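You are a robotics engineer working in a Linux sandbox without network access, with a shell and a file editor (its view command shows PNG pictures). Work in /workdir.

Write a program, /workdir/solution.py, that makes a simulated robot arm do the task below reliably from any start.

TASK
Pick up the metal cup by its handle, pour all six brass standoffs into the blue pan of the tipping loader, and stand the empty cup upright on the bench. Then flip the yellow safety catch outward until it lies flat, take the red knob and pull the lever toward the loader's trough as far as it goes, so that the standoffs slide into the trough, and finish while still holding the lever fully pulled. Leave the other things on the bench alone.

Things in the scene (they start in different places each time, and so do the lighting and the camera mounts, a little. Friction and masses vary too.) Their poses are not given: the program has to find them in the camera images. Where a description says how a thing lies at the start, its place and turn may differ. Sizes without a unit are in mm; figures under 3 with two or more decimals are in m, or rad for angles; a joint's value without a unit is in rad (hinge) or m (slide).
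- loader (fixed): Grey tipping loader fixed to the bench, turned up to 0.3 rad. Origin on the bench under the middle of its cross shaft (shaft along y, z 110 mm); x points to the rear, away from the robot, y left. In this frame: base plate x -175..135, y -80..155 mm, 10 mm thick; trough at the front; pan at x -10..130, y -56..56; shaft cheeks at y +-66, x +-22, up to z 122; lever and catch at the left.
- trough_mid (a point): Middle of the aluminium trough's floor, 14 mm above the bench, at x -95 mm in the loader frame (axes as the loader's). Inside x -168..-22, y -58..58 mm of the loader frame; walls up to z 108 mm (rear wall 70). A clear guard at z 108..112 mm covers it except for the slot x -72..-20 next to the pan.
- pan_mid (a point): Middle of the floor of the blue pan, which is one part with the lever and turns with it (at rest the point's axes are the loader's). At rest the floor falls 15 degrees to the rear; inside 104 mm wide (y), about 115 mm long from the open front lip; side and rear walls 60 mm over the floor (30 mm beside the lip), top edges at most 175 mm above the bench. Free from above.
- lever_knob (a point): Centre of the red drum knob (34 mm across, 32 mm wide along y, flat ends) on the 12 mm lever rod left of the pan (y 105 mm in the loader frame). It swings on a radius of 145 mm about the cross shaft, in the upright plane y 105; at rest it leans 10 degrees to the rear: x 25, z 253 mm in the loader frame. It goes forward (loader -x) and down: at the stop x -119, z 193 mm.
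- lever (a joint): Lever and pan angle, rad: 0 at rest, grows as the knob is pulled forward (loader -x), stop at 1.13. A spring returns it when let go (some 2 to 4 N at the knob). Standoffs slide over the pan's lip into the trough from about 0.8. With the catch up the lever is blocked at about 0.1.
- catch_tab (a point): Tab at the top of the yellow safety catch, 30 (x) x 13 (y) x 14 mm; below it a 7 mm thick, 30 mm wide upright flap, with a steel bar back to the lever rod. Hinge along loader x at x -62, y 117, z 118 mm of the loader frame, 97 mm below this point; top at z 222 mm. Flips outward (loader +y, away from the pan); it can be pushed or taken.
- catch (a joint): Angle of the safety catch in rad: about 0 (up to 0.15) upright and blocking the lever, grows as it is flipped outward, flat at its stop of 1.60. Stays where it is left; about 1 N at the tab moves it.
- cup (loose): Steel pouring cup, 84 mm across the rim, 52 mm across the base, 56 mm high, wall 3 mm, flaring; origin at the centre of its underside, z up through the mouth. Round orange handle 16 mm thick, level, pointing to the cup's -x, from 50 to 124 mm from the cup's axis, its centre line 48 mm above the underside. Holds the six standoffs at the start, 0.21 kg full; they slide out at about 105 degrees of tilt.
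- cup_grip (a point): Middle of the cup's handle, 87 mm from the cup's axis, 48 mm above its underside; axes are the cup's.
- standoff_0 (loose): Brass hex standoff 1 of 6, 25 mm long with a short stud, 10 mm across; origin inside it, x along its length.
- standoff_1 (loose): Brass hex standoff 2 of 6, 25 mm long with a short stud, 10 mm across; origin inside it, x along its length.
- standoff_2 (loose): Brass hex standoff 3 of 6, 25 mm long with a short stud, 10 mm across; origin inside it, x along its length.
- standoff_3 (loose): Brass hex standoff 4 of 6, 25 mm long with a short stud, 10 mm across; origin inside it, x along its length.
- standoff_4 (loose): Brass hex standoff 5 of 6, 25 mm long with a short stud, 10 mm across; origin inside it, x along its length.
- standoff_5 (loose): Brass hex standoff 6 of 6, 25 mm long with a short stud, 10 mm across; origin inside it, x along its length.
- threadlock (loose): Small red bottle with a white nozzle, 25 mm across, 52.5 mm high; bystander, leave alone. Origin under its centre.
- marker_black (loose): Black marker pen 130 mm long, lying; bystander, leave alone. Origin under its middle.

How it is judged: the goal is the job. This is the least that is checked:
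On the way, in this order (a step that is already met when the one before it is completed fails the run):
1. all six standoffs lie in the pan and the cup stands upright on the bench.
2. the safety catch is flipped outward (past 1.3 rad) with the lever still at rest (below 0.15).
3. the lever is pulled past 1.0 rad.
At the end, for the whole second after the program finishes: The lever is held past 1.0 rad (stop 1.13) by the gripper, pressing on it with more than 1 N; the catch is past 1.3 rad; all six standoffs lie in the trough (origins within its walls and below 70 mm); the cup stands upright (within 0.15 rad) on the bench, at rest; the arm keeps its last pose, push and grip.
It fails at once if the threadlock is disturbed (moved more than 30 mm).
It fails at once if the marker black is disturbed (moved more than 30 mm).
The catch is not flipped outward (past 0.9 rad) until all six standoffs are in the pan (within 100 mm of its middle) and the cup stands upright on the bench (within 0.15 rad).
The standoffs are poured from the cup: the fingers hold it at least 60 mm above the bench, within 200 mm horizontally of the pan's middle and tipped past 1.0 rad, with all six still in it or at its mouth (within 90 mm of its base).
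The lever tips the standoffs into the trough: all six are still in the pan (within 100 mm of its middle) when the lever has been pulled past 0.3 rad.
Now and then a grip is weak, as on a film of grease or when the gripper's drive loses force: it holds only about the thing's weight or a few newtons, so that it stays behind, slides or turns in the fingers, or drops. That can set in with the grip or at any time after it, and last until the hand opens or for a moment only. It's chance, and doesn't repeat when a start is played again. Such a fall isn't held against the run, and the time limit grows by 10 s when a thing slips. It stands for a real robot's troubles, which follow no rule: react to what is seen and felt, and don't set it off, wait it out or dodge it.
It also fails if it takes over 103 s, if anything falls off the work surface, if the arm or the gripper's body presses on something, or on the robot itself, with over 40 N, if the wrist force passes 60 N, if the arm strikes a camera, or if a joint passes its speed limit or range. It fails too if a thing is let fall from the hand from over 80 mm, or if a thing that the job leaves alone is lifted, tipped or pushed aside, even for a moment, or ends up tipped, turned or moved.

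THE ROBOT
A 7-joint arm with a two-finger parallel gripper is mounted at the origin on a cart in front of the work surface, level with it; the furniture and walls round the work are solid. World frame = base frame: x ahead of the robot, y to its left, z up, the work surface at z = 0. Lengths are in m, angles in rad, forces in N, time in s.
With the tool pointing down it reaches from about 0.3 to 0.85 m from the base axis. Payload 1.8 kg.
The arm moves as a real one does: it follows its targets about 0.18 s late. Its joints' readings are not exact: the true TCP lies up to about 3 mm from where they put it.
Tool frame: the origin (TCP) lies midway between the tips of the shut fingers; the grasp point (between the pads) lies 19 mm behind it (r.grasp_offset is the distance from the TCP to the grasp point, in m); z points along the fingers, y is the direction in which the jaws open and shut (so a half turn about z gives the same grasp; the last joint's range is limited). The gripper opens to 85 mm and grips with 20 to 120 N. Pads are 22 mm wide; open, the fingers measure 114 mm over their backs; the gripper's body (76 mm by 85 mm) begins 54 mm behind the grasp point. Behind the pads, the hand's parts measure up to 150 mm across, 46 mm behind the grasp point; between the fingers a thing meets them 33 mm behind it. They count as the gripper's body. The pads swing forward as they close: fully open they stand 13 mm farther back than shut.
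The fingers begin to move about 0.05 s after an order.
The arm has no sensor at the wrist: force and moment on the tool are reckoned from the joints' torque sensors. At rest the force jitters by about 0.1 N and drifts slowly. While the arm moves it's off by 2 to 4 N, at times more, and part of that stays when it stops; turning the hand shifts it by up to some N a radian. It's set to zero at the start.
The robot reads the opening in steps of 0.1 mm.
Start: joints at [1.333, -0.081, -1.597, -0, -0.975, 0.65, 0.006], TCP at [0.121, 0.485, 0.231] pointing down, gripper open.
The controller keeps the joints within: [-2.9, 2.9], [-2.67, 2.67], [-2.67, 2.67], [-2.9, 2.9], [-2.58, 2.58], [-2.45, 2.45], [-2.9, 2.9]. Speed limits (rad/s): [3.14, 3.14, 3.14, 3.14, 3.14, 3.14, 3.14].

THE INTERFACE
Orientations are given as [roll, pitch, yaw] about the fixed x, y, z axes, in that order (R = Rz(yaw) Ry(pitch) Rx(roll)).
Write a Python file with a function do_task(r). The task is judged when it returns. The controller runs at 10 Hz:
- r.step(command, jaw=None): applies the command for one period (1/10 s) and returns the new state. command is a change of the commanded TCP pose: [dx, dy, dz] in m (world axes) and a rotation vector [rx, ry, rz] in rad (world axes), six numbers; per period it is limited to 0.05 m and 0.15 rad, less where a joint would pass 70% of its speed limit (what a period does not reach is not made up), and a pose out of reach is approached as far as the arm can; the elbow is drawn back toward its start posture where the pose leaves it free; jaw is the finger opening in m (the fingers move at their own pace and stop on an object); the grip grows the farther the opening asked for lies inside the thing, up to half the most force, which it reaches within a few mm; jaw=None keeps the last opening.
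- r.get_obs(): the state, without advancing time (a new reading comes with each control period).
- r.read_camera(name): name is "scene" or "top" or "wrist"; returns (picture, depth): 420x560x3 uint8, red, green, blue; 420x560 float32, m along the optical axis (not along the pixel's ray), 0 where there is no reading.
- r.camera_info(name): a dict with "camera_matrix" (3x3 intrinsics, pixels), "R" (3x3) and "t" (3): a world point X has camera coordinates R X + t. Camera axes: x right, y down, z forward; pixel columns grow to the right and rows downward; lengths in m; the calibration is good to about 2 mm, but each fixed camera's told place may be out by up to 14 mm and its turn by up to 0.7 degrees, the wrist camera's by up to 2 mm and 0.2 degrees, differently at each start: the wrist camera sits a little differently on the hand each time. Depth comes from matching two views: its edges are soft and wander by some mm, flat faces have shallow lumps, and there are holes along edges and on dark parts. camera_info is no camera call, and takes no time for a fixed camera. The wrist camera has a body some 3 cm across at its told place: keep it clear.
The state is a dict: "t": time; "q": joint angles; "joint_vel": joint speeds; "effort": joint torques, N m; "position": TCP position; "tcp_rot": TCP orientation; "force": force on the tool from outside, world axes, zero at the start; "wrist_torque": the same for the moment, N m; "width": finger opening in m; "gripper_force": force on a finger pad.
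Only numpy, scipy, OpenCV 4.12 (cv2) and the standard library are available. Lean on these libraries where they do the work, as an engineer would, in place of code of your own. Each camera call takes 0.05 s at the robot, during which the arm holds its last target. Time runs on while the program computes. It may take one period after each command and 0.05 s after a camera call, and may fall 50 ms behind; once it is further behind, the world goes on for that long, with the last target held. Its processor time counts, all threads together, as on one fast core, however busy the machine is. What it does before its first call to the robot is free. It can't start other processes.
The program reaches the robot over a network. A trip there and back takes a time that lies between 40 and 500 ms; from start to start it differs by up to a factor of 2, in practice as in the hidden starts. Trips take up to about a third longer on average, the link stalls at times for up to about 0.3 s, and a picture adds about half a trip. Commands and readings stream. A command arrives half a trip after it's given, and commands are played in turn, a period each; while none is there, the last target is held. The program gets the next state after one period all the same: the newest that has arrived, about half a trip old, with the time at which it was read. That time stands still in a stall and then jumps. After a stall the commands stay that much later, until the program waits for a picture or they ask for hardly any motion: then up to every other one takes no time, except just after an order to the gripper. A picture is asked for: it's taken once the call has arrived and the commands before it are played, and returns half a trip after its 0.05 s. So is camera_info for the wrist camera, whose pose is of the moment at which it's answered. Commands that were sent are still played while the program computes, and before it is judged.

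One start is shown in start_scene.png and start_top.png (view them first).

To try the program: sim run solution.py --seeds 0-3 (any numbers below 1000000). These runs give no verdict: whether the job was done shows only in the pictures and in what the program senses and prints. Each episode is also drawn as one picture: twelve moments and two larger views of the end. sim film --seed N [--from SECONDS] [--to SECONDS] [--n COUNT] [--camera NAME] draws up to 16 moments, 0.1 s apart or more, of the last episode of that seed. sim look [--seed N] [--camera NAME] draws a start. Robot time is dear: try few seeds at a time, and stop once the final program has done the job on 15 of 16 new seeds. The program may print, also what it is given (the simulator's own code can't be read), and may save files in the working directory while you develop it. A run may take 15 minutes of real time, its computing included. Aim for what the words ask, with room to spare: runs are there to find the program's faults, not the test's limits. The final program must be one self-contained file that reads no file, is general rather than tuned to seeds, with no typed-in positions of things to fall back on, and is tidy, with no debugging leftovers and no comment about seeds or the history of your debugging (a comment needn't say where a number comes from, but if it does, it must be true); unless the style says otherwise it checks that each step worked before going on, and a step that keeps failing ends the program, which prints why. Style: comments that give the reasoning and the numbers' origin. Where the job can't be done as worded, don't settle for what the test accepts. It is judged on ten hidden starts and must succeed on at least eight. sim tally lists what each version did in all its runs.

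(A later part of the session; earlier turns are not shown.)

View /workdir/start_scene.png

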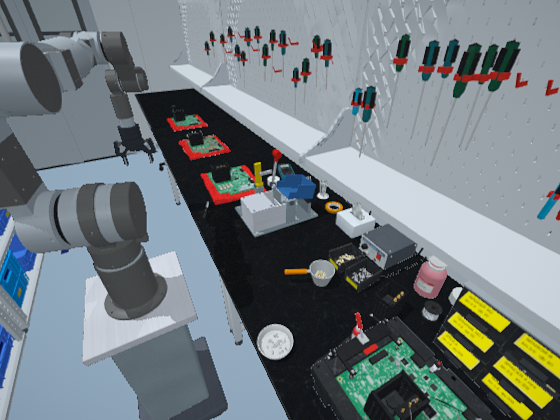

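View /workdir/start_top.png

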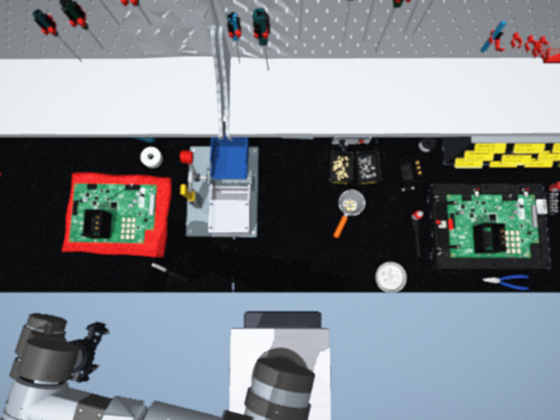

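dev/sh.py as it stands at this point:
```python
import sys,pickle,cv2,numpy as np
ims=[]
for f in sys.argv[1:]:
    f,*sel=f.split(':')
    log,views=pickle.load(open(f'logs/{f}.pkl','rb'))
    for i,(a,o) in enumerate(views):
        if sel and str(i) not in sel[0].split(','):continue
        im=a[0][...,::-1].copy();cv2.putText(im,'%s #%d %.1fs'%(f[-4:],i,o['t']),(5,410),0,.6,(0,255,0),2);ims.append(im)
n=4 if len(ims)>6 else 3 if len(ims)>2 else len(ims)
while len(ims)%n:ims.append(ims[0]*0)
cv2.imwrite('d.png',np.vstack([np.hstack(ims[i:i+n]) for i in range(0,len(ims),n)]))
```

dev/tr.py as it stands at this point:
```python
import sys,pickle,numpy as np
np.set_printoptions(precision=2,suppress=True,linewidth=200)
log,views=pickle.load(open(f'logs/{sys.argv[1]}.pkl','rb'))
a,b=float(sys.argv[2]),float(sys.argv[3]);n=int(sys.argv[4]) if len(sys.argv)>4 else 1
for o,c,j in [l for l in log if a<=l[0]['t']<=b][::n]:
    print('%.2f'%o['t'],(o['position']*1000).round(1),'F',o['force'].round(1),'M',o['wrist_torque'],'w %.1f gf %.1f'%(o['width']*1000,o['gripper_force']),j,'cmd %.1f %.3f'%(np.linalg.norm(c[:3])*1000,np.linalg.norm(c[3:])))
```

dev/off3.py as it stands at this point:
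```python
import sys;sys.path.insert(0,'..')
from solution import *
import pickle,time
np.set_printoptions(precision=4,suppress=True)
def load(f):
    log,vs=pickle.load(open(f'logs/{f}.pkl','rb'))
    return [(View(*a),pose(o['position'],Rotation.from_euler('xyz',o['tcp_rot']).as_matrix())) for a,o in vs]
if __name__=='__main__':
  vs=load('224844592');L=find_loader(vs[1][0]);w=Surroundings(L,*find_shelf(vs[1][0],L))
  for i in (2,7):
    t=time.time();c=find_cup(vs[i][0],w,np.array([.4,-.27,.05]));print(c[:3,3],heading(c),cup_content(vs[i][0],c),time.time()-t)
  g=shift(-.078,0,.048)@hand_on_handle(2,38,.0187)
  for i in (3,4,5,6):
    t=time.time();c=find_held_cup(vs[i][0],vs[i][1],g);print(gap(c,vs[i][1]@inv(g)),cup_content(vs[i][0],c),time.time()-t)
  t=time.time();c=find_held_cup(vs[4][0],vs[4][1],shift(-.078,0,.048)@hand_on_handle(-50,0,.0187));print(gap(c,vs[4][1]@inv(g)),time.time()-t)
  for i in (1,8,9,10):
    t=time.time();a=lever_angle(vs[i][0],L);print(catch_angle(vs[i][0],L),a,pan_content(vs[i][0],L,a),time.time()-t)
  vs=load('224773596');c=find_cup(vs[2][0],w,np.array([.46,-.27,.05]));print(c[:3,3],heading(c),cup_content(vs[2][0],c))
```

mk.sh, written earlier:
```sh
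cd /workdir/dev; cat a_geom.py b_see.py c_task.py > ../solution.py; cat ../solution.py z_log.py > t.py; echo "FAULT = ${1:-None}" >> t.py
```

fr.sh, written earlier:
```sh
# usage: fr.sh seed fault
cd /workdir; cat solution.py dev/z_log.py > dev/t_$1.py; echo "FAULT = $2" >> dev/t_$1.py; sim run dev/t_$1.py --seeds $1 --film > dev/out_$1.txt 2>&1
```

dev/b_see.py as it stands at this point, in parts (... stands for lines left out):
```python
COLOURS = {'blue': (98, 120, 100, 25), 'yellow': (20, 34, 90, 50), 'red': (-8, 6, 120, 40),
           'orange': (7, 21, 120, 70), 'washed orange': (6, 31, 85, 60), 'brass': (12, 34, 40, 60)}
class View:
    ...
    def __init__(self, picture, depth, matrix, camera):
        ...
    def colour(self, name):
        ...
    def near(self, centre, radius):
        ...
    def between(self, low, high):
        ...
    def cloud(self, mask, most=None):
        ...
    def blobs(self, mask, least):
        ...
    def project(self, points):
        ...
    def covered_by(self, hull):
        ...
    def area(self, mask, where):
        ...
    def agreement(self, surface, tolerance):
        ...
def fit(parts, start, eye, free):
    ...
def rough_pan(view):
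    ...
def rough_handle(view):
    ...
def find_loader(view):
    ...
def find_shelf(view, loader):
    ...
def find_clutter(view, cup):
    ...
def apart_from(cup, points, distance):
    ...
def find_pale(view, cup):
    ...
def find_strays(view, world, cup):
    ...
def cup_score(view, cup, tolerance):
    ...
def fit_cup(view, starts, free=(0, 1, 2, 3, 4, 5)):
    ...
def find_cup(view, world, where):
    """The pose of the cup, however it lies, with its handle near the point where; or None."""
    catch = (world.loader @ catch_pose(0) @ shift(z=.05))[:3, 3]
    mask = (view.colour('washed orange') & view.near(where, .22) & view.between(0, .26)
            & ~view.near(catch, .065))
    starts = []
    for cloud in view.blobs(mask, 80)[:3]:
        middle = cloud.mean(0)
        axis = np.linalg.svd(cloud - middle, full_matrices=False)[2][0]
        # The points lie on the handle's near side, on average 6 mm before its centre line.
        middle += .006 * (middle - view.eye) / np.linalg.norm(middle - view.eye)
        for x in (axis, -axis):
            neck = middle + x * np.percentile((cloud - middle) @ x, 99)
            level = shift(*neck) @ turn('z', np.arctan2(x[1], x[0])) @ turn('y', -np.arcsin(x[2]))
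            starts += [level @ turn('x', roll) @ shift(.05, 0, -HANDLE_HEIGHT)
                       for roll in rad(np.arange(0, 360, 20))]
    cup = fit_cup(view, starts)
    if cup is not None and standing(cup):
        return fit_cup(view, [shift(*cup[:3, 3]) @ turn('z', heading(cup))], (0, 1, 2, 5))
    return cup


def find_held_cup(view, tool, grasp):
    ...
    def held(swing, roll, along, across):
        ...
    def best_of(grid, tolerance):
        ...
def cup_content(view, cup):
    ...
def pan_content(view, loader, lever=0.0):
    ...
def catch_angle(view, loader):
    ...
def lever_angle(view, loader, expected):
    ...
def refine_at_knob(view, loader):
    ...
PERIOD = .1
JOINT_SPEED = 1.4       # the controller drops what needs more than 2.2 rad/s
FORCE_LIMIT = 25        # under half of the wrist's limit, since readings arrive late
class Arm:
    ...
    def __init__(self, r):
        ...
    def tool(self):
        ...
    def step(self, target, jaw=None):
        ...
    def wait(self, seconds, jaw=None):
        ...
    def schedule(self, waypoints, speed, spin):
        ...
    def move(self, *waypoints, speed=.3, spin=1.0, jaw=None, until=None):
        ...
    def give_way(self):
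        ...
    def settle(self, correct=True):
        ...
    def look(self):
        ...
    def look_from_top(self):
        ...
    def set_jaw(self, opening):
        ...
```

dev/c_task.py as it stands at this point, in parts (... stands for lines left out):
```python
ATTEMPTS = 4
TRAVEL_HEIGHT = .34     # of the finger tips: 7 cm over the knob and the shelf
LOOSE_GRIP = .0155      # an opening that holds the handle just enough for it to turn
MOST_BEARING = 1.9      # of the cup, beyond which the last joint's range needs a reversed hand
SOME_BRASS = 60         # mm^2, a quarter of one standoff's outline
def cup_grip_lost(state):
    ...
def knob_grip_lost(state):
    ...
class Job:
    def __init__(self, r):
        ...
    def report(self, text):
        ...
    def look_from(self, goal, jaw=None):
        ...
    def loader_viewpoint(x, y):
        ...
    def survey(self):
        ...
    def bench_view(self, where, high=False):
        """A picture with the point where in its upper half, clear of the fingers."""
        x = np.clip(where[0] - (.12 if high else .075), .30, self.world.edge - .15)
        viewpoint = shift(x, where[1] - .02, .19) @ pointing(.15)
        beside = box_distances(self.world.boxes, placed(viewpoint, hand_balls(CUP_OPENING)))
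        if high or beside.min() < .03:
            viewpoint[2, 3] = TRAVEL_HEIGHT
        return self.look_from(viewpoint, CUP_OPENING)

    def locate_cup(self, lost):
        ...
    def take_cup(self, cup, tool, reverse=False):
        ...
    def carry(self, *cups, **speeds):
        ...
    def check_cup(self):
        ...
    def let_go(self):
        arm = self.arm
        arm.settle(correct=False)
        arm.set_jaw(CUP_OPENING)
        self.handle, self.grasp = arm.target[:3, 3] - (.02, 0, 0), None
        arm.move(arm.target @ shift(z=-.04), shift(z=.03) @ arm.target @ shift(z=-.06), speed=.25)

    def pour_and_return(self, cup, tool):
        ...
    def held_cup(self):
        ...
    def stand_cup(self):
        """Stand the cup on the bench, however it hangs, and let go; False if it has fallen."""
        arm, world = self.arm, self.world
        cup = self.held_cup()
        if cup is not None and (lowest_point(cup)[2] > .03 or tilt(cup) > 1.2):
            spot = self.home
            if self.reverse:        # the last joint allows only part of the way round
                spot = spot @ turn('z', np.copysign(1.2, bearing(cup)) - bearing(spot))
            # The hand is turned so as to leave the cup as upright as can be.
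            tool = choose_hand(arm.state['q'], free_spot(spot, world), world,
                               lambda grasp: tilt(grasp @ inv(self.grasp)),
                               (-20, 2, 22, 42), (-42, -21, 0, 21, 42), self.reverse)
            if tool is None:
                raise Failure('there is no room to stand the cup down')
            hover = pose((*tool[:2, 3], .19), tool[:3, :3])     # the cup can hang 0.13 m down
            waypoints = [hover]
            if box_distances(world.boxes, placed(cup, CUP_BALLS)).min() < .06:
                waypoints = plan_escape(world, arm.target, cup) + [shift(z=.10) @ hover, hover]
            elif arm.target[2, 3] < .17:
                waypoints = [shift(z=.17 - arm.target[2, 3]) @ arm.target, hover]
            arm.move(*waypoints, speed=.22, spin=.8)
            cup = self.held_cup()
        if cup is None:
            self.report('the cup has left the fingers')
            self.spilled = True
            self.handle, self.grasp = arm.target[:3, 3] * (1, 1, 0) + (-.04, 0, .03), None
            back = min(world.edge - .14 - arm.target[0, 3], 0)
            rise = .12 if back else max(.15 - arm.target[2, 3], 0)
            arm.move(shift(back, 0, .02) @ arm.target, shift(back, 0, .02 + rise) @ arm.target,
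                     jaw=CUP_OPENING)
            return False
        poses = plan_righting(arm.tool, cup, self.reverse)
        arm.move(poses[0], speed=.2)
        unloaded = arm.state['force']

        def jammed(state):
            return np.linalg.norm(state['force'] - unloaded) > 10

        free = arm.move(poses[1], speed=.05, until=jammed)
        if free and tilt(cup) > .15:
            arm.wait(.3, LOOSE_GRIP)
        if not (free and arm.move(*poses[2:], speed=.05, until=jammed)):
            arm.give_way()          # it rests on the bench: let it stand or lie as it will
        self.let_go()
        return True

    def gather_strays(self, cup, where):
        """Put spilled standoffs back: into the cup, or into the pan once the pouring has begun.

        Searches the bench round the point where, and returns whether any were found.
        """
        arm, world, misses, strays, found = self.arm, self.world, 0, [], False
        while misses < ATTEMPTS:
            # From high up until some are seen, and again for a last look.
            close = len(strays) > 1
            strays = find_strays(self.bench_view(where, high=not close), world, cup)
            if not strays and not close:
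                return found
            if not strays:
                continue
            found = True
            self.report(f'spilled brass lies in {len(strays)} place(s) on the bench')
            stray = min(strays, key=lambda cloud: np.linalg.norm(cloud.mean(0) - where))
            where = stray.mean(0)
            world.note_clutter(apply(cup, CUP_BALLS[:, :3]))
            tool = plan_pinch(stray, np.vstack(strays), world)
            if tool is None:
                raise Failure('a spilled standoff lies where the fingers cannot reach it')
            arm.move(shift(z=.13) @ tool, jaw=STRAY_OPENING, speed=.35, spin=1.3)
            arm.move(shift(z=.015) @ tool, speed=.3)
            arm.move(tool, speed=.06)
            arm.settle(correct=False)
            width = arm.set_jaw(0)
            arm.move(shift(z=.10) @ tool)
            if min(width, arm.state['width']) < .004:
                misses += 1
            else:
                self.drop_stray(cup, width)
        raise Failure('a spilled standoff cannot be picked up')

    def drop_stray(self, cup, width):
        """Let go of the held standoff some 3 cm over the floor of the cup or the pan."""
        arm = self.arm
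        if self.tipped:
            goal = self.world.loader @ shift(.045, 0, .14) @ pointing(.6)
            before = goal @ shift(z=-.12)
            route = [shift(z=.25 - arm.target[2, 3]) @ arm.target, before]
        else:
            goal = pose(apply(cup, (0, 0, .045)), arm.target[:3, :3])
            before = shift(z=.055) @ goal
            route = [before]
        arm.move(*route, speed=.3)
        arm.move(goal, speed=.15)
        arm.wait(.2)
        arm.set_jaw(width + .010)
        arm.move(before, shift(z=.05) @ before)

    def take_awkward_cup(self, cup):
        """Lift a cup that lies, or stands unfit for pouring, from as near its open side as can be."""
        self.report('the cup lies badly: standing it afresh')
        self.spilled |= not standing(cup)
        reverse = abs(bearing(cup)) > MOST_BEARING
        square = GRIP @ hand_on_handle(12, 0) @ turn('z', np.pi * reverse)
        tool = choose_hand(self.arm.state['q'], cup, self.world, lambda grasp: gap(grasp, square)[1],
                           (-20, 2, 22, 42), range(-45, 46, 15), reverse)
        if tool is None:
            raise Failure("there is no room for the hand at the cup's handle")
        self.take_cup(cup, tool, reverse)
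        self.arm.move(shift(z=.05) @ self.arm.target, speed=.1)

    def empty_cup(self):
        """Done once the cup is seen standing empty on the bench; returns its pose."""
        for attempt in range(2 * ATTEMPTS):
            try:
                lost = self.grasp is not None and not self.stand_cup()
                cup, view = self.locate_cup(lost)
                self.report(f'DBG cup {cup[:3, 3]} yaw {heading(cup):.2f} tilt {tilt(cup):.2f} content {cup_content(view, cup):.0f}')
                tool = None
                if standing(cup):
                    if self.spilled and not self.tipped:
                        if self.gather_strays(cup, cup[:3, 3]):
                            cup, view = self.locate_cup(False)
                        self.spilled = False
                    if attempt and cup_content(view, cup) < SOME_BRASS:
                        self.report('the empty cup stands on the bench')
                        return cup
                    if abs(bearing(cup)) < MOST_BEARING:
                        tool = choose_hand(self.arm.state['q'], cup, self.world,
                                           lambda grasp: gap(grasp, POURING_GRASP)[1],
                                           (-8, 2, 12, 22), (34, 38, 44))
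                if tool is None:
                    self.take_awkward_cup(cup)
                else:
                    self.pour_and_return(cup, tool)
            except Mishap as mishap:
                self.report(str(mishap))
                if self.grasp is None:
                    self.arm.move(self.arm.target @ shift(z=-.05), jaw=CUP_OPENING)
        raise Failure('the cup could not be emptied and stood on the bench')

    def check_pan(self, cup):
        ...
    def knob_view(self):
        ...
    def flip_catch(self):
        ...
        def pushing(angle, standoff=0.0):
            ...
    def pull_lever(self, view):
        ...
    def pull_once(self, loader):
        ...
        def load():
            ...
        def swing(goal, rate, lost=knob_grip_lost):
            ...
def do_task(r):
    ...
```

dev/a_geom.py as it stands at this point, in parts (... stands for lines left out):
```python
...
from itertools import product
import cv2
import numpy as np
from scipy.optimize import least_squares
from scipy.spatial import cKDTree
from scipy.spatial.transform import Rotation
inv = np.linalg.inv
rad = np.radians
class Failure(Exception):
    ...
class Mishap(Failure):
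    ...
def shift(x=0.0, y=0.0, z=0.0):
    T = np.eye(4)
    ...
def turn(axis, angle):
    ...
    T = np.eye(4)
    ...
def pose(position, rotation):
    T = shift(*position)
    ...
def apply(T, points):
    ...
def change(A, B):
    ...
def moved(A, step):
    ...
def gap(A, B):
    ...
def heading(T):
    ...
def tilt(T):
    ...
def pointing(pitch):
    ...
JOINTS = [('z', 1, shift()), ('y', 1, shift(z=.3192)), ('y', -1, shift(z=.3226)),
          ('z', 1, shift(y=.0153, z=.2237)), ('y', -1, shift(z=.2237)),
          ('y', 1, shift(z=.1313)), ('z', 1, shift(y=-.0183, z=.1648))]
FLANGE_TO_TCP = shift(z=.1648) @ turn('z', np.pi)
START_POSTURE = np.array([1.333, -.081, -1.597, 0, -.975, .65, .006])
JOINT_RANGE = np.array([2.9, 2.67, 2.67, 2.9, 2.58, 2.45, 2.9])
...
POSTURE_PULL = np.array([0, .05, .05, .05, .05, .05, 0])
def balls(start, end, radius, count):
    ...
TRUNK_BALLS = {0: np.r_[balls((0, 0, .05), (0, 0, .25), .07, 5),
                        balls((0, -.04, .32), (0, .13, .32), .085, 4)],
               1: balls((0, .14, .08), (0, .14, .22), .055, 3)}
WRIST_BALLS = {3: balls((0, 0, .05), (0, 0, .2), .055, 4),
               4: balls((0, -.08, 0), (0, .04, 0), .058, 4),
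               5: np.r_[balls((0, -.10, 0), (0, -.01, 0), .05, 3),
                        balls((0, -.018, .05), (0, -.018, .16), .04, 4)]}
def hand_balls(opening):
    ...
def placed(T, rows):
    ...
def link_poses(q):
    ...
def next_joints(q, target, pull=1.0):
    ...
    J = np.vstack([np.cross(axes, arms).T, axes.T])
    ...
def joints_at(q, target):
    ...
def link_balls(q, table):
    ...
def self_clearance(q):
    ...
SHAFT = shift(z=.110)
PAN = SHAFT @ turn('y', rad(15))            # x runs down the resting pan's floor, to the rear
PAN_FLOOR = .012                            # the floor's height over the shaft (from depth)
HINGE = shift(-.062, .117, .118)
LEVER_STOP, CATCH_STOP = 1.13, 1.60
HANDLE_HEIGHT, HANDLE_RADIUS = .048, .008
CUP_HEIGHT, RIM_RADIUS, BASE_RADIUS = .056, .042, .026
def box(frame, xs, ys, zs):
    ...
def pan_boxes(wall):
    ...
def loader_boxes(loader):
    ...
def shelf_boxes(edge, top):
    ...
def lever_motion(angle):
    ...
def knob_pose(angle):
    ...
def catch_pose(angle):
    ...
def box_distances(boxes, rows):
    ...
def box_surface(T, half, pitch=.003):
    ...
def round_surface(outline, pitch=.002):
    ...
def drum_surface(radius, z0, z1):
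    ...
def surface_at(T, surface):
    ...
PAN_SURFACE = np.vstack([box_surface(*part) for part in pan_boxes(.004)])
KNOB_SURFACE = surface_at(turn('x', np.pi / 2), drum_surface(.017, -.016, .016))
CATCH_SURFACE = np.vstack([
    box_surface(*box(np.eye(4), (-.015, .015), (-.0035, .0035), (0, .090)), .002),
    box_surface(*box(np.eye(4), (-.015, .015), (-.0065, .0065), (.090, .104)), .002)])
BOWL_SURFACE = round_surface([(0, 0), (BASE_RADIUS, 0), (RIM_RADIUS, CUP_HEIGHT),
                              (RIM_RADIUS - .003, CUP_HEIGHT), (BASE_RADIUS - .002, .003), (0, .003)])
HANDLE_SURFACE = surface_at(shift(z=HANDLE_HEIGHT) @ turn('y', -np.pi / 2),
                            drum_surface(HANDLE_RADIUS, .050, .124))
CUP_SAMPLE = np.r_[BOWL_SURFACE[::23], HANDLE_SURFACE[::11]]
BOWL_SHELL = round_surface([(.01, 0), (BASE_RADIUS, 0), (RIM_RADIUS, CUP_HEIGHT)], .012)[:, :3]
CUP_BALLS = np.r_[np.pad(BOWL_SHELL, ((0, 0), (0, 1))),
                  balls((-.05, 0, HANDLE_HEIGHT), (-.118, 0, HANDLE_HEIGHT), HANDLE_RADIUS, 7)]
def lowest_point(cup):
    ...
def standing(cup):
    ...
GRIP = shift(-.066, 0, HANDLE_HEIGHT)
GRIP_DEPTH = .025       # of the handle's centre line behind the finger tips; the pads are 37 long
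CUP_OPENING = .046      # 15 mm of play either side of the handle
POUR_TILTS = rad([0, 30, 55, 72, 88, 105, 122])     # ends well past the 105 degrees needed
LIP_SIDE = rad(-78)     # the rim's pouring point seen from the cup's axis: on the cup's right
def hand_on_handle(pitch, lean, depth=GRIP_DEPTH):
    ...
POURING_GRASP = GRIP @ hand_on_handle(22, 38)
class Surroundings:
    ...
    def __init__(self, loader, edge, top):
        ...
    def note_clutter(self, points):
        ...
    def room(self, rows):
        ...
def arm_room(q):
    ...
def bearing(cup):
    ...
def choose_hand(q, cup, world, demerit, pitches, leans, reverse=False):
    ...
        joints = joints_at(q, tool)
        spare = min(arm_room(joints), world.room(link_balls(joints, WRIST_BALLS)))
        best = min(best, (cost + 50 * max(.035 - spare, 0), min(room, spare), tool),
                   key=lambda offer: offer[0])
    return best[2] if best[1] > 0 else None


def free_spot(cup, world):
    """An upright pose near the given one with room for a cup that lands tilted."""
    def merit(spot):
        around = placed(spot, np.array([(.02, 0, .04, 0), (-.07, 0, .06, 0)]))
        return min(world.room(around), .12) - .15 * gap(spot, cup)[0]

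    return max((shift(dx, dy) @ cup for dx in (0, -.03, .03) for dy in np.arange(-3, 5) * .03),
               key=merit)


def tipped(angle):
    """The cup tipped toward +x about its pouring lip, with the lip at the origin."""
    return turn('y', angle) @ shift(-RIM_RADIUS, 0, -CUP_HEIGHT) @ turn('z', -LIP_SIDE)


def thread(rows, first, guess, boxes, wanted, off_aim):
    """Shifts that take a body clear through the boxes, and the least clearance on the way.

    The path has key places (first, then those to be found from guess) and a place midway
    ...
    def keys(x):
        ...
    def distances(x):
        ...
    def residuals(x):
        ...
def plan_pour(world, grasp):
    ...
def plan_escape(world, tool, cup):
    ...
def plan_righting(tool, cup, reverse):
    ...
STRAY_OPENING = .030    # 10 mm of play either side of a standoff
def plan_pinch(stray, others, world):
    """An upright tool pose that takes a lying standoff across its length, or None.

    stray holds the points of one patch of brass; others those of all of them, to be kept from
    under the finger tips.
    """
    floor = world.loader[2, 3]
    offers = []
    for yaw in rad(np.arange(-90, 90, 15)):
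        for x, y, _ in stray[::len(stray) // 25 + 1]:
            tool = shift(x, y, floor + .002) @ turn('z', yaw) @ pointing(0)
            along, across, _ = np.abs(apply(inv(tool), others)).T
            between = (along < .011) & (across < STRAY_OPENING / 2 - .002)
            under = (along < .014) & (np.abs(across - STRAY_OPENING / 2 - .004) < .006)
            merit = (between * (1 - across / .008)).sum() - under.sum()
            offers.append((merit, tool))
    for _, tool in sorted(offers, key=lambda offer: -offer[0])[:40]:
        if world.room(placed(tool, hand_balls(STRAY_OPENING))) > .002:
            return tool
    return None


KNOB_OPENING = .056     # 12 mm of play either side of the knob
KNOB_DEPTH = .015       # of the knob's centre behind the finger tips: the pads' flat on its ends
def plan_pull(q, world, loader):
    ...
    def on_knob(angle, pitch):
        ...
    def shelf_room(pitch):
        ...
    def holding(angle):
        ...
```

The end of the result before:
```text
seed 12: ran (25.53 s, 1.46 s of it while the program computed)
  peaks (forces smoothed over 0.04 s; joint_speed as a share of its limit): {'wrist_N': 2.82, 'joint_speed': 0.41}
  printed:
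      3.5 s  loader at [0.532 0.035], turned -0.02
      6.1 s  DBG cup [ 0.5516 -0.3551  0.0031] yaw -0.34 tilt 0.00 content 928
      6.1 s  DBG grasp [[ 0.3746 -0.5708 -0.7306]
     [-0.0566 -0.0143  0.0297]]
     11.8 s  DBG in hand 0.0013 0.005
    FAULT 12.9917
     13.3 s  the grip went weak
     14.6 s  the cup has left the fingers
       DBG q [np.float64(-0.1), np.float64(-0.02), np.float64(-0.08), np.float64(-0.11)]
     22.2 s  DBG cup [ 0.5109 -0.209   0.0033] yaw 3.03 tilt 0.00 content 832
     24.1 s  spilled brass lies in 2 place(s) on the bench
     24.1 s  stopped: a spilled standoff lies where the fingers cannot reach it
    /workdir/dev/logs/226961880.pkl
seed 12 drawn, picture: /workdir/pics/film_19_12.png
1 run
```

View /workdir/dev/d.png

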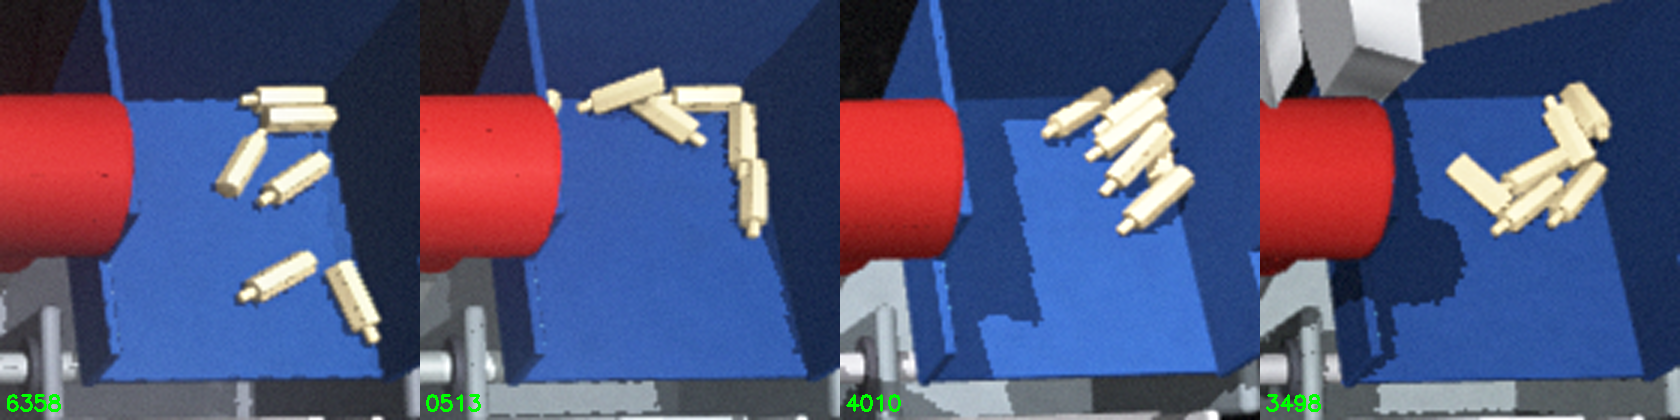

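```bash
cd /workdir/dev; python3 sh.py 226961880:2,5,6,7,8 226686358:6
```

View /workdir/dev/d.png

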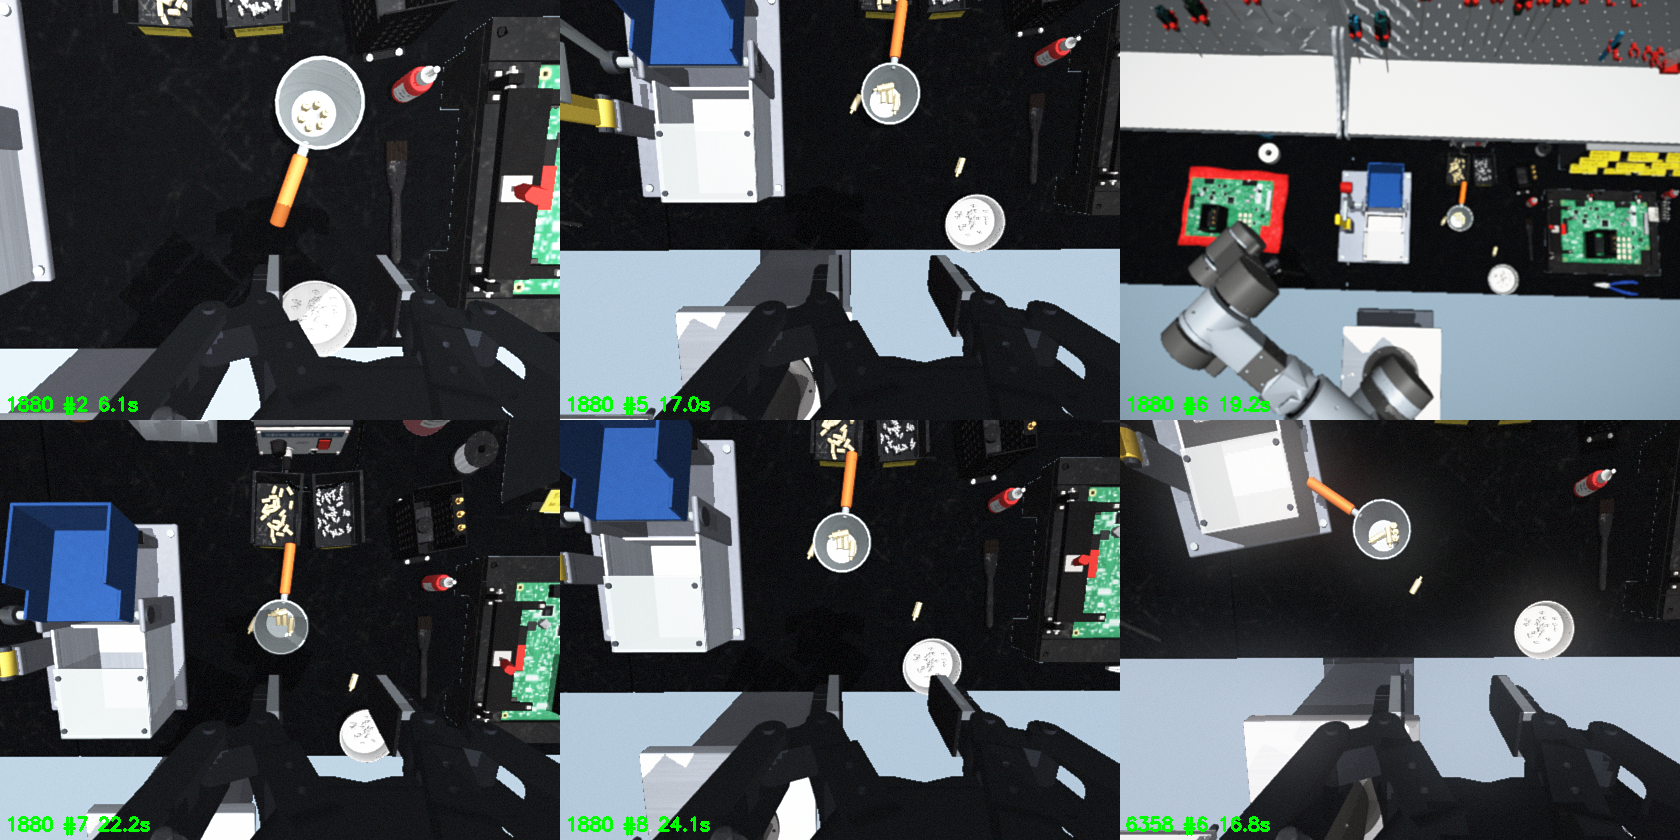

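```bash
cd /workdir/dev; python3 - <<'E'
s=open('b_see.py').read()
s=s.replace('''    mask = (view.colour('washed orange') & view.near(where, .22) & view.between(0, .26)
            & ~view.near(catch, .065))
    starts = []
    for cloud in view.blobs(mask, 80)[:3]:''','''    around = view.near(where, .25) & view.between(0, .26) & ~view.near(catch, .065)
    starts = []
    # The wider hue range can join the handle to a yellow label, so both ranges are tried.
    for cloud in [cloud for name in ('orange', 'washed orange')
                  for cloud in view.blobs(view.colour(name) & around, 80)[:2]]:''')
open('b_see.py','w').write(s)
s=open('c_task.py').read()
s=s.replace('''        x = np.clip(where[0] - (.12 if high else .075), .30, self.world.edge - .15)
''','''        x = max(where[0] - .10, .385) if high else max(where[0] - .075, .30)
        x = min(x, self.world.edge - .15)
''')
i=s.index("    def gather_strays");j=s.index("            arm.move(shift(z=.13) @ tool")
s=s[:i]+'''    def gather_strays(self, cup, where):
        """Put spilled standoffs back: into the cup, or into the pan once the pouring has begun.

        Searches the bench round the point where; False if one is left for want of room.
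        """
        arm, world, misses, strays = self.arm, self.world, 0, []
        while misses < ATTEMPTS:
            close = len(strays) > 1     # from high up at first, and again for a last look
            strays = find_strays(self.bench_view(where, high=not close), world, cup)
            if not strays:
                if close:
                    continue
                return True
            self.report(f'spilled brass lies in {len(strays)} place(s) on the bench')
            brass = np.vstack(strays)
            world.note_clutter(apply(cup, CUP_BALLS[:, :3]))
            tool = next((T for T in (plan_pinch(stray, brass, world) for stray in strays)
                         if T is not None), None)
            if tool is None:
                world.note_clutter(brass)
                return False
            where = brass.mean(0)
'''+s[j:]
i=s.index("                tool = None\n");j=s.index("                if tool is None:\n                    self.take_awk")
s=s[:i]+'''                empty = attempt and cup_content(view, cup) < SOME_BRASS
                if standing(cup) and empty and (self.tipped or not self.spilled):
                    self.report('the empty cup stands on the bench')
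                    return cup
                tool = self.pouring_hand(cup)
                if tool is not None and self.spilled and not self.tipped:
                    self.spilled = not self.gather_strays(cup, cup[:3, 3])
                    if not self.spilled:
                        continue
                    tool = None         # the cup itself is in the way of a standoff
'''+s[j:]
s=s.replace('''    def take_awkward_cup''','''    def pouring_hand(self, cup):
        """The tool's pose on the handle for pouring, or None if the cup does not stand fit for it."""
        if not standing(cup) or abs(bearing(cup)) > MOST_BEARING:
            return None
        return choose_hand(self.arm.state['q'], cup, self.world,
                           lambda grasp: gap(grasp, POURING_GRASP)[1], (-8, 2, 12, 22), (34, 38, 44))

    def take_awkward_cup''')
s=s.replace("for attempt in range(2 * ATTEMPTS):\n            try:","for attempt in range(3 * ATTEMPTS):\n            try:")
open('c_task.py','w').write(s)
E
sh mk.sh; cd ..;  sh dev/fr.sh 12 "('z>.16', .019, 0.8)"; sh dev/fr.sh 14 "('F[\"tipped\"] and R[1,2]<-.3', .019, 0.8)"; cat dev/out_12.txt dev/out_14.txt
```

```text
seed 12: stopped at 71.92 s: the arm or the gripper's body pressed on something with over 40 N (gripper body on cup_c14) (71.92 s, 1.65 s of it while the program computed)
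  peaks (forces smoothed over 0.04 s; joint_speed as a share of its limit): {'wrist_N': 14.14, 'joint_speed': 0.43}
  printed:
      3.5 s  loader at [0.532 0.035], turned -0.02
      6.1 s  DBG cup [ 0.5516 -0.3551  0.0031] yaw -0.34 tilt 0.00 content 928
      6.1 s  DBG grasp [[ 0.3746 -0.5708 -0.7306]
     [-0.0566 -0.0143  0.0297]]
     11.8 s  DBG in hand 0.0006 0.011
    FAULT 12.9833
     13.3 s  the grip went weak
     14.6 s  the cup has left the fingers
       DBG q [np.float64(0.39), np.float64(0.39), np.float64(0.39), np.float64(0.39)]
     17.0 s  DBG cup [ 0.5155 -0.2163  0.0033] yaw -2.91 tilt 0.00 content 524
     17.0 s  the cup lies badly: standing it afresh
     32.5 s  DBG cup [ 0.5223 -0.2336  0.0029] yaw -1.77 tilt 0.00 content 505
     32.5 s  the cup lies badly: standing it afresh
     39.1 s  DBG held tilt 0.02 low [ 0.5149 -0.2103  0.0538] pads [-0.0664  0.0006  0.0479] gf 58.5 content 509
     43.0 s  DBG held tilt 0.02 low [ 0.4982 -0.2581  0.1663] pads [-0.0666  0.0009  0.048 ] gf 58.5 content 501
     48.6 s  DBG cup [ 0.5193 -0.265   0.0028] yaw -0.34 tilt 0.00 content 501
     50.6 s  spilled brass lies in 3 place(s) on the bench
     59.7 s  spilled brass lies in 3 place(s) on the bench
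     68.5 s  spilled brass lies in 2 place(s) on the bench
    /workdir/dev/logs/227094578.pkl
seed 12 drawn, picture: /workdir/pics/film_20_12.png
1 run
seed 14: ran (51.68 s, 1.36 s of it while the program computed)
  peaks (forces smoothed over 0.04 s; joint_speed as a share of its limit): {'wrist_N': 21.06, 'joint_speed': 0.42}
  printed:
      3.2 s  loader at [0.621 0.101], turned -0.02
      5.1 s  DBG cup [ 0.5314 -0.1439  0.0002] yaw -0.68 tilt 0.00 content 978
      5.1 s  DBG grasp [[ 0.2079 -0.547  -0.8109]
     [-0.0608 -0.0137  0.0277]]
     10.4 s  DBG in hand 0.0019 0.013
     12.6 s  DBG in hand 0.0005 0.011
     17.6 s  DBG in hand 0.0025 0.029
     17.6 s  poured
    FAULT 20.275
     20.7 s  the grip went weak
       DBG q [np.float64(-0.6)]
       DBG held [ 1.45   1.45   0.043 -0.008] 0.3113207547169811
     21.8 s  DBG held tilt 0.96 low [ 0.5448 -0.0558  0.084 ] pads [-0.109   0.0079  0.049 ] gf 58.4 content 0
       DBG q [np.float64(0.32)]
       DBG held [ 1.4125  1.4     0.043  -0.01  ] 0.3444976076555024
     23.9 s  DBG held tilt 0.71 low [ 0.4823 -0.2695  0.094 ] pads [-0.109   0.0099  0.0497] gf 58.4 content 0
     31.7 s  DBG cup [ 0.485  -0.2503  0.0007] yaw -0.87 tilt 0.00 content 0
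     31.7 s  the empty cup stands on the bench
     35.7 s  the pan holds 10.3 cm^3 of brass
     42.6 s  the catch lies flat (1.59 rad)
     45.6 s  DBG pitch [-0.2955  0.0048 -0.9553] [ 0.7378 -0.0119 -0.6749]
     50.3 s  lever at 1.14 rad, pulled with 12 N DBG [ 6.6    -6.9192 -4.7437] [ 0.0024  0.0012 -0.0029]
     50.3 s  done
    /workdir/dev/logs/227215448.pkl
seed 14 drawn, picture: /workdir/pics/film_21_14.png
1 run
```

```bash
cd /workdir/dev; python3 tr.py 227094578 68.5 72 2; python3 sh.py 227094578:5,8,9,12,13,14,15; cd ..; sim film --seed 12 --from 50 --to 71.9 --n 16 --camera wrist
```

View /workdir/pics/part_5_12.png

```text
68.61 [ 303.5 -154.7  190.2] F [-0.2 -0.3  0.3] M [ 0.1   0.1  -0.01] w 46.0 gf 0.0 0.03 cmd 4.3 0.027
68.78 [ 303.5 -154.7  190.2] F [ 0.  -0.6  1. ] M [ 0.29  0.13 -0.05] w 37.7 gf 0.0 0.03 cmd 13.1 0.082
69.01 [ 306.8 -156.7  182.3] F [-1.8  1.1  2.2] M [ 0.16 -0.42  0.35] w 29.9 gf 0.0 0.03 cmd 18.6 0.116
69.20 [ 315.8 -163.5  181.8] F [-2.7  2.1  0.5] M [-0.39 -0.31  0.44] w 29.9 gf 0.0 0.03 cmd 18.6 0.116
69.42 [ 338.2 -179.4  168.4] F [-1.5  2.2  0.3] M [-0.45 -0.25  0.39] w 29.9 gf 0.0 0.03 cmd 9.3 0.058
69.62 [ 364.2 -197.8  152.2] F [-1.7  2.7 -0. ] M [-0.67 -0.4   0.61] w 29.9 gf 0.0 None cmd 3.1 0.000
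69.80 [ 383.6 -211.6  139. ] F [-2.1  2.6  0.8] M [-0.61 -0.74  0.7 ] w 29.9 gf 0.0 None cmd 9.2 0.000
69.92 [ 391.5 -217.2  133.6] F [-2.6  1.8  1. ] M [-0.43 -0.91  0.6 ] w 29.9 gf 0.0 None cmd 17.5 0.000
70.22 [ 398.5 -221.9  124.8] F [-1.6  2.5  1.9] M [-0.5  -0.57  0.57] w 29.9 gf 0.0 None cmd 20.1 0.000
70.42 [ 398.9 -222.    99.7] F [-1.5  0.7  1.2] M [-0.07 -0.34  0.16] w 29.9 gf 0.0 None cmd 6.7 0.000
70.60 [ 397.2 -221.    59.5] F [-1.6  0.9  0.7] M [-0.13 -0.54  0.28] w 29.9 gf 0.0 None cmd 2.5 0.000
70.83 [ 396.6 -220.7   26.9] F [-0.7  0.6  1.1] M [-0.05 -0.47  0.19] w 29.9 gf 0.0 None cmd 3.8 0.000
70.99 [ 397.9 -221.6   20. ] F [-1.1  0.5  1.7] M [ 0.02 -0.56  0.19] w 29.9 gf 0.0 None cmd 1.2 0.000
71.21 [ 397.7 -221.6   12.3] F [-0.6  1.8  2.3] M [-0.25 -0.55  0.38] w 29.9 gf 0.0 None cmd 0.0 0.000
71.42 [ 397.2 -221.3    6.3] F [-0.9  1.   1.9] M [-0.07 -0.56  0.23] w 29.9 gf 0.0 None cmd 0.0 0.000
71.62 [ 397.4 -221.4    5.1] F [-0.9  2.3  1.1] M [-0.44 -0.42  0.48] w 29.9 gf 0.0 0 cmd 0.0 0.000
71.83 [ 397.3 -221.4    4.8] F [-1.3  2.   1.2] M [-0.35 -0.52  0.43] w 24.1 gf 0.0 0 cmd 0.0 0.000
picture: /workdir/pics/part_5_12.png
```

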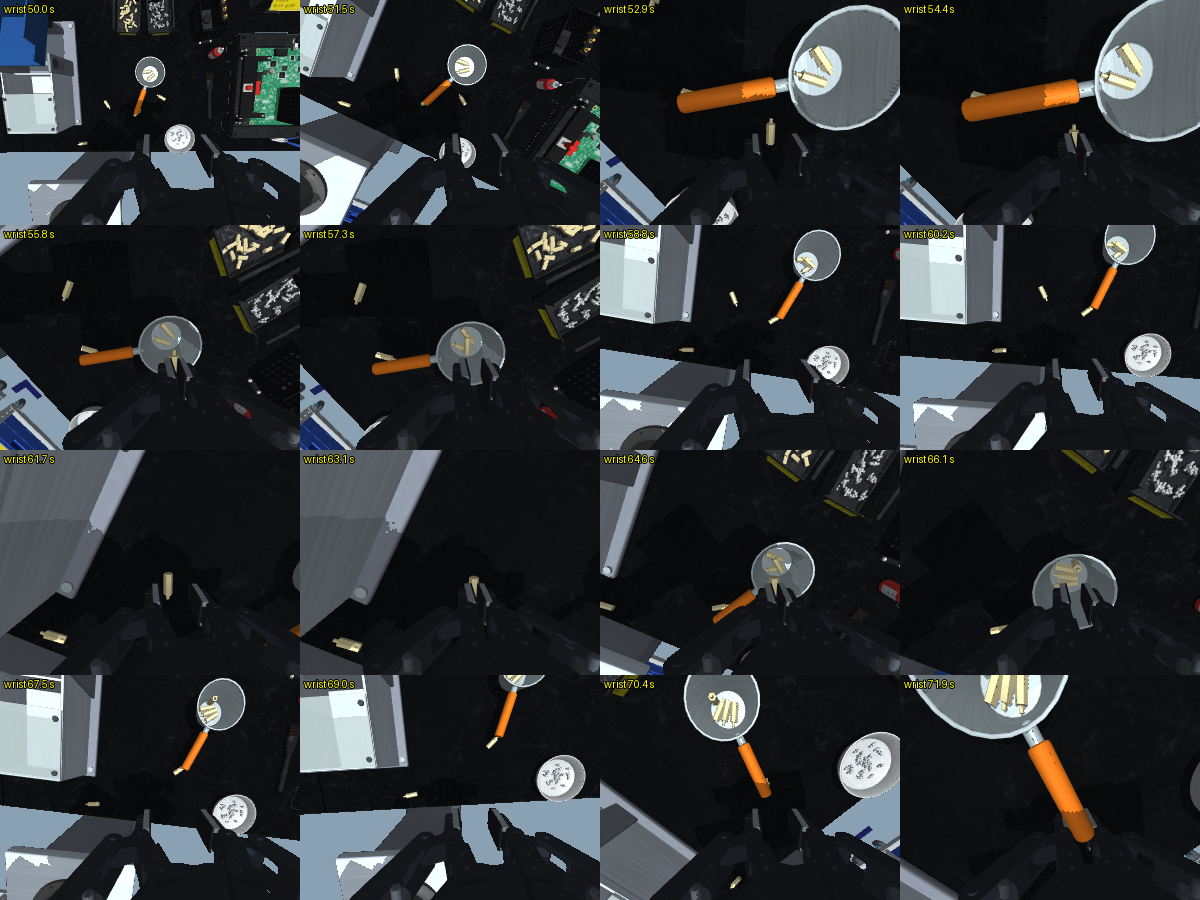

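```bash
cd /workdir/dev; python3 - <<'E'
s=open('a_geom.py').read()
s=s.replace('''        if world.room(placed(tool, hand_balls(STRAY_OPENING))) > .002:''','''        if world.room(placed(tool, np.r_[hand_balls(STRAY_OPENING), hand_balls(0)])) > .004:''')
open('a_geom.py','w').write(s)
s=open('c_task.py').read()
s=s.replace("np.copysign(1.2, bearing(cup))","np.copysign(.7, bearing(cup))")
s=s.replace('''        arm.move(arm.target @ shift(z=-.04), shift(z=.03) @ arm.target @ shift(z=-.06), speed=.25)
''','''        clear = shift(z=.03) @ arm.target @ shift(z=-.06)
        # A last joint near its end is unwound, or the next move might take the wrong way round.
        unwind = -arm.state['q'][6] / 2 * (abs(arm.state['q'][6]) > 2)
        arm.move(arm.target @ shift(z=-.04), clear, clear @ turn('z', unwind), speed=.25, spin=1.4)
''')
i=s.index("    def gather_strays");j=s.index("    def drop_stray")
s=s[:i]+'''    def gather_strays(self, cup, where):
        """Put spilled standoffs back: into the cup, or into the pan once the pouring has begun.

        Searches the bench round the point where; False if one is left for want of room.
        """
        world, misses = self.world, 0
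        while misses < ATTEMPTS:
            strays = find_strays(self.bench_view(where, high=True), world, cup)
            if not strays:
                return True
            self.report(f'spilled brass lies in {len(strays)} place(s) on the bench')
            brass = np.vstack(strays)
            world.note_clutter(apply(cup, CUP_SAMPLE[:, :3]))
            tools = [T for T in (plan_pinch(stray, brass, world) for stray in strays) if T is not None]
            if not tools:
                world.note_clutter(brass)
                return False
            for tool in tools:
                width = self.take_stray(tool)
                if width > .004:
                    self.drop_stray(cup, width)
                else:
                    misses += 1
        raise Failure('a spilled standoff cannot be picked up')

    def take_stray(self, tool):
        """Pinch and lift; returns the opening at which the fingers stand."""
        arm = self.arm
        arm.move(shift(z=.10) @ tool, shift(z=.08) @ tool, shift(z=.015) @ tool,
                 jaw=STRAY_OPENING, speed=.3, spin=1.4)
        arm.move(tool, speed=.06)
        arm.settle(correct=False)
        arm.set_jaw(0)
        arm.move(shift(z=.10) @ tool)
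        return arm.state['width']

'''+s[j:]
s=s.replace('''        arm.move(*route, speed=.3)
        arm.move(goal, speed=.15)
        arm.wait(.2)
        arm.set_jaw(width + .010)
        arm.move(before, shift(z=.05) @ before)
''','''        arm.move(*route, goal, speed=.25)
        arm.wait(.3)
        arm.set_jaw(width + .010)
        arm.move(before, *route[:-1])
''').replace('''            before = shift(z=.055) @ goal
''','''            before = shift(z=.06) @ goal
''')
open('c_task.py','w').write(s)
E
sh mk.sh; cd ..; sh dev/fr.sh 15 "('R[1,2]>-.1', .01575, 0.7)"; sh dev/fr.sh 16 "('z>.12', .0158, 0.6)"; cat dev/out_15.txt dev/out_16.txt
```

```text
seed 15: ran (72.59 s, 2.23 s of it while the program computed)
  peaks (forces smoothed over 0.04 s; joint_speed as a share of its limit): {'wrist_N': 23.89, 'joint_speed': 0.43}
  printed:
      3.3 s  loader at [0.521 0.104], turned -0.29
      5.9 s  DBG cup [ 0.5071 -0.3331  0.0026] yaw -0.44 tilt 0.00 content 909
      5.9 s  DBG grasp [[ 0.3746 -0.5708 -0.7306]
     [-0.0566 -0.0143  0.0297]]
     11.7 s  DBG in hand 0.0011 0.005
     14.8 s  DBG in hand 0.0010 0.014
    FAULT 16.0917
     16.3 s  the grip went weak
       DBG q [np.float64(0.38)]
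     17.1 s  DBG held tilt 0.96 low [0.475  0.0759 0.1389] pads [-0.0677 -0.0023  0.0515] gf 5.6 content 793
       DBG q [np.float64(0.32)]
       DBG held [ 1.2875 -0.35    0.006  -0.006 ] 0.35185185185185186
     20.5 s  DBG held tilt 0.84 low [ 0.4465 -0.1732  0.1049] pads [-0.072  -0.0021  0.0536] gf 58.5 content 682
     28.4 s  DBG cup [ 0.4269 -0.163   0.0019] yaw -0.46 tilt 0.00 content 1196
     31.8 s  DBG cup [ 0.427  -0.163   0.0018] yaw -0.45 tilt 0.00 content 1222
     31.8 s  DBG grasp [[ 0.3746 -0.5708 -0.7306]
     [-0.0566 -0.0143  0.0297]]
     37.7 s  DBG in hand 0.0023 0.011
     40.0 s  DBG in hand 0.0003 0.005
     44.9 s  DBG in hand 0.0019 0.021
     44.9 s  poured
     49.9 s  DBG in hand 0.0008 0.008
     54.5 s  DBG cup [ 0.4253 -0.1636  0.0024] yaw -0.45 tilt 0.00 content 0
     54.5 s  the empty cup stands on the bench
     57.0 s  the pan holds 12.0 cm^3 of brass
     63.7 s  the catch lies flat (1.58 rad)
     66.6 s  DBG pitch [-0.3732  0.1113 -0.9211] [ 0.6391 -0.1906 -0.7452]
     71.2 s  lever at 1.13 rad, pulled with 12 N DBG [ 15.4573  -6.8872 -11.862 ] [ 0.0007 -0.0007 -0.0011]
     71.2 s  done
    /workdir/dev/logs/227455879.pkl
seed 15 drawn, picture: /workdir/pics/film_22_15.png
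1 run
seed 16: ran (84.99 s, 2.74 s of it while the program computed)
  peaks (forces smoothed over 0.04 s; joint_speed as a share of its limit): {'wrist_N': 19.85, 'joint_speed': 0.43}
  printed:
      3.5 s  loader at [0.587 0.159], turned -0.10
      6.2 s  DBG cup [ 0.4296 -0.2392  0.0021] yaw 0.13 tilt 0.00 content 948
      6.2 s  DBG grasp [[ 0.0349 -0.6153 -0.7875]
     [-0.0651 -0.0154  0.0283]]
       DBG q [np.float64(0.33)]
       DBG held [ 0.0375  0.65    0.     -0.002 ] 0.5296803652968036
     11.6 s  DBG in hand 0.0026 0.013
    FAULT 12.55
     12.8 s  the grip went weak
       DBG q [np.float64(-0.8)]
       DBG held [ 1.875  1.1    0.011 -0.004] 0.2222222222222222
     13.9 s  DBG held tilt 1.11 low [ 0.3835 -0.1239  0.118 ] pads [-0.077   0.0036  0.0498] gf 58.5 content 0
       DBG q [np.float64(0.22)]
       DBG held [ 1.8375  0.9     0.011  -0.002 ] 0.19642857142857142
     15.5 s  DBG held tilt 1.14 low [ 0.3229 -0.1627  0.1101] pads [-0.077   0.0016  0.0492] gf 58.5 content 0
       DBG q [np.float64(0.3), np.float64(0.3), np.float64(0.3), np.float64(0.3)]
     22.6 s  DBG cup [ 0.3349 -0.16    0.0262] yaw -1.95 tilt 1.29 content 0
     22.6 s  the cup lies badly: standing it afresh
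     28.8 s  DBG held tilt 1.27 low [ 0.3398 -0.1689  0.0519] pads [-0.0651  0.0007  0.047 ] gf 58.3 content 1128
     32.9 s  DBG held tilt 0.10 low [ 0.4258 -0.1408  0.1647] pads [-0.0649  0.0006  0.0471] gf 58.4 content 1334
     39.1 s  DBG cup [ 0.4263 -0.1157  0.0017] yaw 0.17 tilt 0.00 content 1080
     42.9 s  DBG cup [ 0.4264 -0.1156  0.0017] yaw 0.16 tilt 0.00 content 1173
     42.9 s  DBG grasp [[ 0.0349 -0.6153 -0.7875]
     [-0.0651 -0.0154  0.0283]]
     48.7 s  DBG in hand 0.0013 0.002
     51.4 s  DBG in hand 0.0002 0.007
     56.4 s  DBG in hand 0.0023 0.021
     56.4 s  poured
     61.8 s  DBG in hand 0.0006 0.008
     66.6 s  DBG cup [ 0.4256 -0.1175  0.0021] yaw 0.15 tilt 0.00 content 0
     66.6 s  the empty cup stands on the bench
     69.3 s  the pan holds 10.1 cm^3 of brass
     76.0 s  the catch lies flat (1.59 rad)
     78.9 s  DBG pitch [-0.2939  0.0307 -0.9553] [ 0.7339 -0.0766 -0.6749]
     83.6 s  lever at 1.13 rad, pulled with 8 N DBG [ 14.9226  -1.2899 -10.5862] [ 0.0017  0.0009 -0.0024]
     83.6 s  done
    /workdir/dev/logs/227653305.pkl
seed 16 drawn, picture: /workdir/pics/film_23_16.png
1 run
```

```bash
cd /workdir/dev; python3 - <<'E'
s=open('a_geom.py').read()
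i=s.index("def free_spot");j=s.index("def tipped")
s=s[:i]+'''def free_spot(cup, world):
    """An upright pose near the given one with room for a cup that lands tilted or falls over.

    It is well in from the bench's front edge, yet clear of the shelf.
    """
    def merit(spot):
        around = placed(spot, np.array([(.02, 0, .04, 0), (-.07, 0, .06, 0)]))
        return min(world.room(around), .12) - .15 * gap(spot, cup)[0]

    return max((shift(world.edge - before - cup[0, 3], dy) @ cup
                for before in (.17, .20, .23) for dy in np.arange(-4, 5) * .03), key=merit)


'''+s[j:]
open('a_geom.py','w').write(s)
s=open('c_task.py').read()
s=s.replace('''            tool = choose_hand(arm.state['q'], free_spot(spot, world), world,
                               lambda grasp: tilt(grasp @ inv(self.grasp)),''','''            spot = free_spot(spot, world)
            tool = choose_hand(arm.state['q'], spot, world,
                               lambda grasp: tilt(grasp @ inv(self.grasp)),''').replace('''            # The hand is turned so as to leave the cup as upright as can be.
            spot = free_spot(spot, world)
''','''            spot = free_spot(spot, world)
            # The hand is turned so as to leave the cup as upright as can be.
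''')
s=s.replace('''            hover = pose((*tool[:2, 3], .19), tool[:3, :3])     # the cup can hang 0.13 m down
''','''            # Hover with the bowl over the spot; it can hang 0.13 m below the finger tips.
            offset = (spot - tool @ inv(self.grasp))[:2, 3]
            hover = shift(*offset, .19 - tool[2, 3]) @ tool
''')
open('c_task.py','w').write(s)
E
sh mk.sh; cat > off7.py <<'E'
from off3 import *
import glob,sys
for f in (sys.argv[1:] or [g[5:-4] for g in sorted(glob.glob('logs/*'))]):
    vs=load(f);L=find_loader(vs[1][0])
    c=[v for v,T in vs[3:] if abs(T[2,3]-.36)<.005 and np.linalg.norm(T[:2,3]-L[:2,3])<.25]
    if not c:continue
    v=c[-1];x,y,z=np.moveaxis(apply(inv(L),v.points),2,0)
    m=v.colour('brass')&(x>-.01)&(x<.12)&(abs(y)<.052)&(z>.085)&(z<.15)&v.valid
    print(f,'L %.3f %.2f'%(L[0,3],heading(L)),'x',(np.percentile(x[m],[1,50,99])*1000).round(),'y',(np.percentile(y[m],[1,50,99])*1000).round(),'%.1f'%pan_content(v,L))
E
python3 off7.py
```

```text
224844592 L 0.650 -0.05 x [ 20.  52. 107.] y [-48. -27.  47.] 8.8
225292499 L 0.650 -0.05 x [ 13.  42. 108.] y [-46. -25.  -3.] 9.7
225306843 L 0.551 -0.15 x [ 70.  93. 112.] y [-50. -25.  -2.] 12.9
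225308567 L 0.622 0.26 x [ 57.  90. 110.] y [-50. -30.  -0.] 10.7
225369497 L 0.477 -0.09 x [ 63.  99. 115.] y [-51. -34.  48.] 11.7
225615676 L 0.632 0.16 x [ 13.  55. 112.] y [-48. -29.  27.] 5.5
225643790 L 0.560 -0.22 x [ 65.  90. 111.] y [-50. -30.  -4.] 11.7
226153498 L 0.638 -0.26 x [ 52.  72. 110.] y [-49. -29.   6.] 9.5
226364010 L 0.509 -0.31 x [ 53.  85. 112.] y [-48. -35.  -4.] 12.0
226686358 L 0.632 0.16 x [ 10.  69. 110.] y [-50. -28.  -4.] 9.0
226880513 L 0.622 -0.15 x [ 55. 101. 112.] y [-51. -17.  40.] 10.4
227215448 L 0.621 -0.02 x [ 46.  78. 111.] y [-49. -34. -10.] 10.3
227455879 L 0.521 -0.29 x [ 61.  92. 113.] y [-49. -23.  -7.] 12.0
227653305 L 0.587 -0.10 x [ 40.  77. 115.] y [-50. -36.  -2.] 10.1
```

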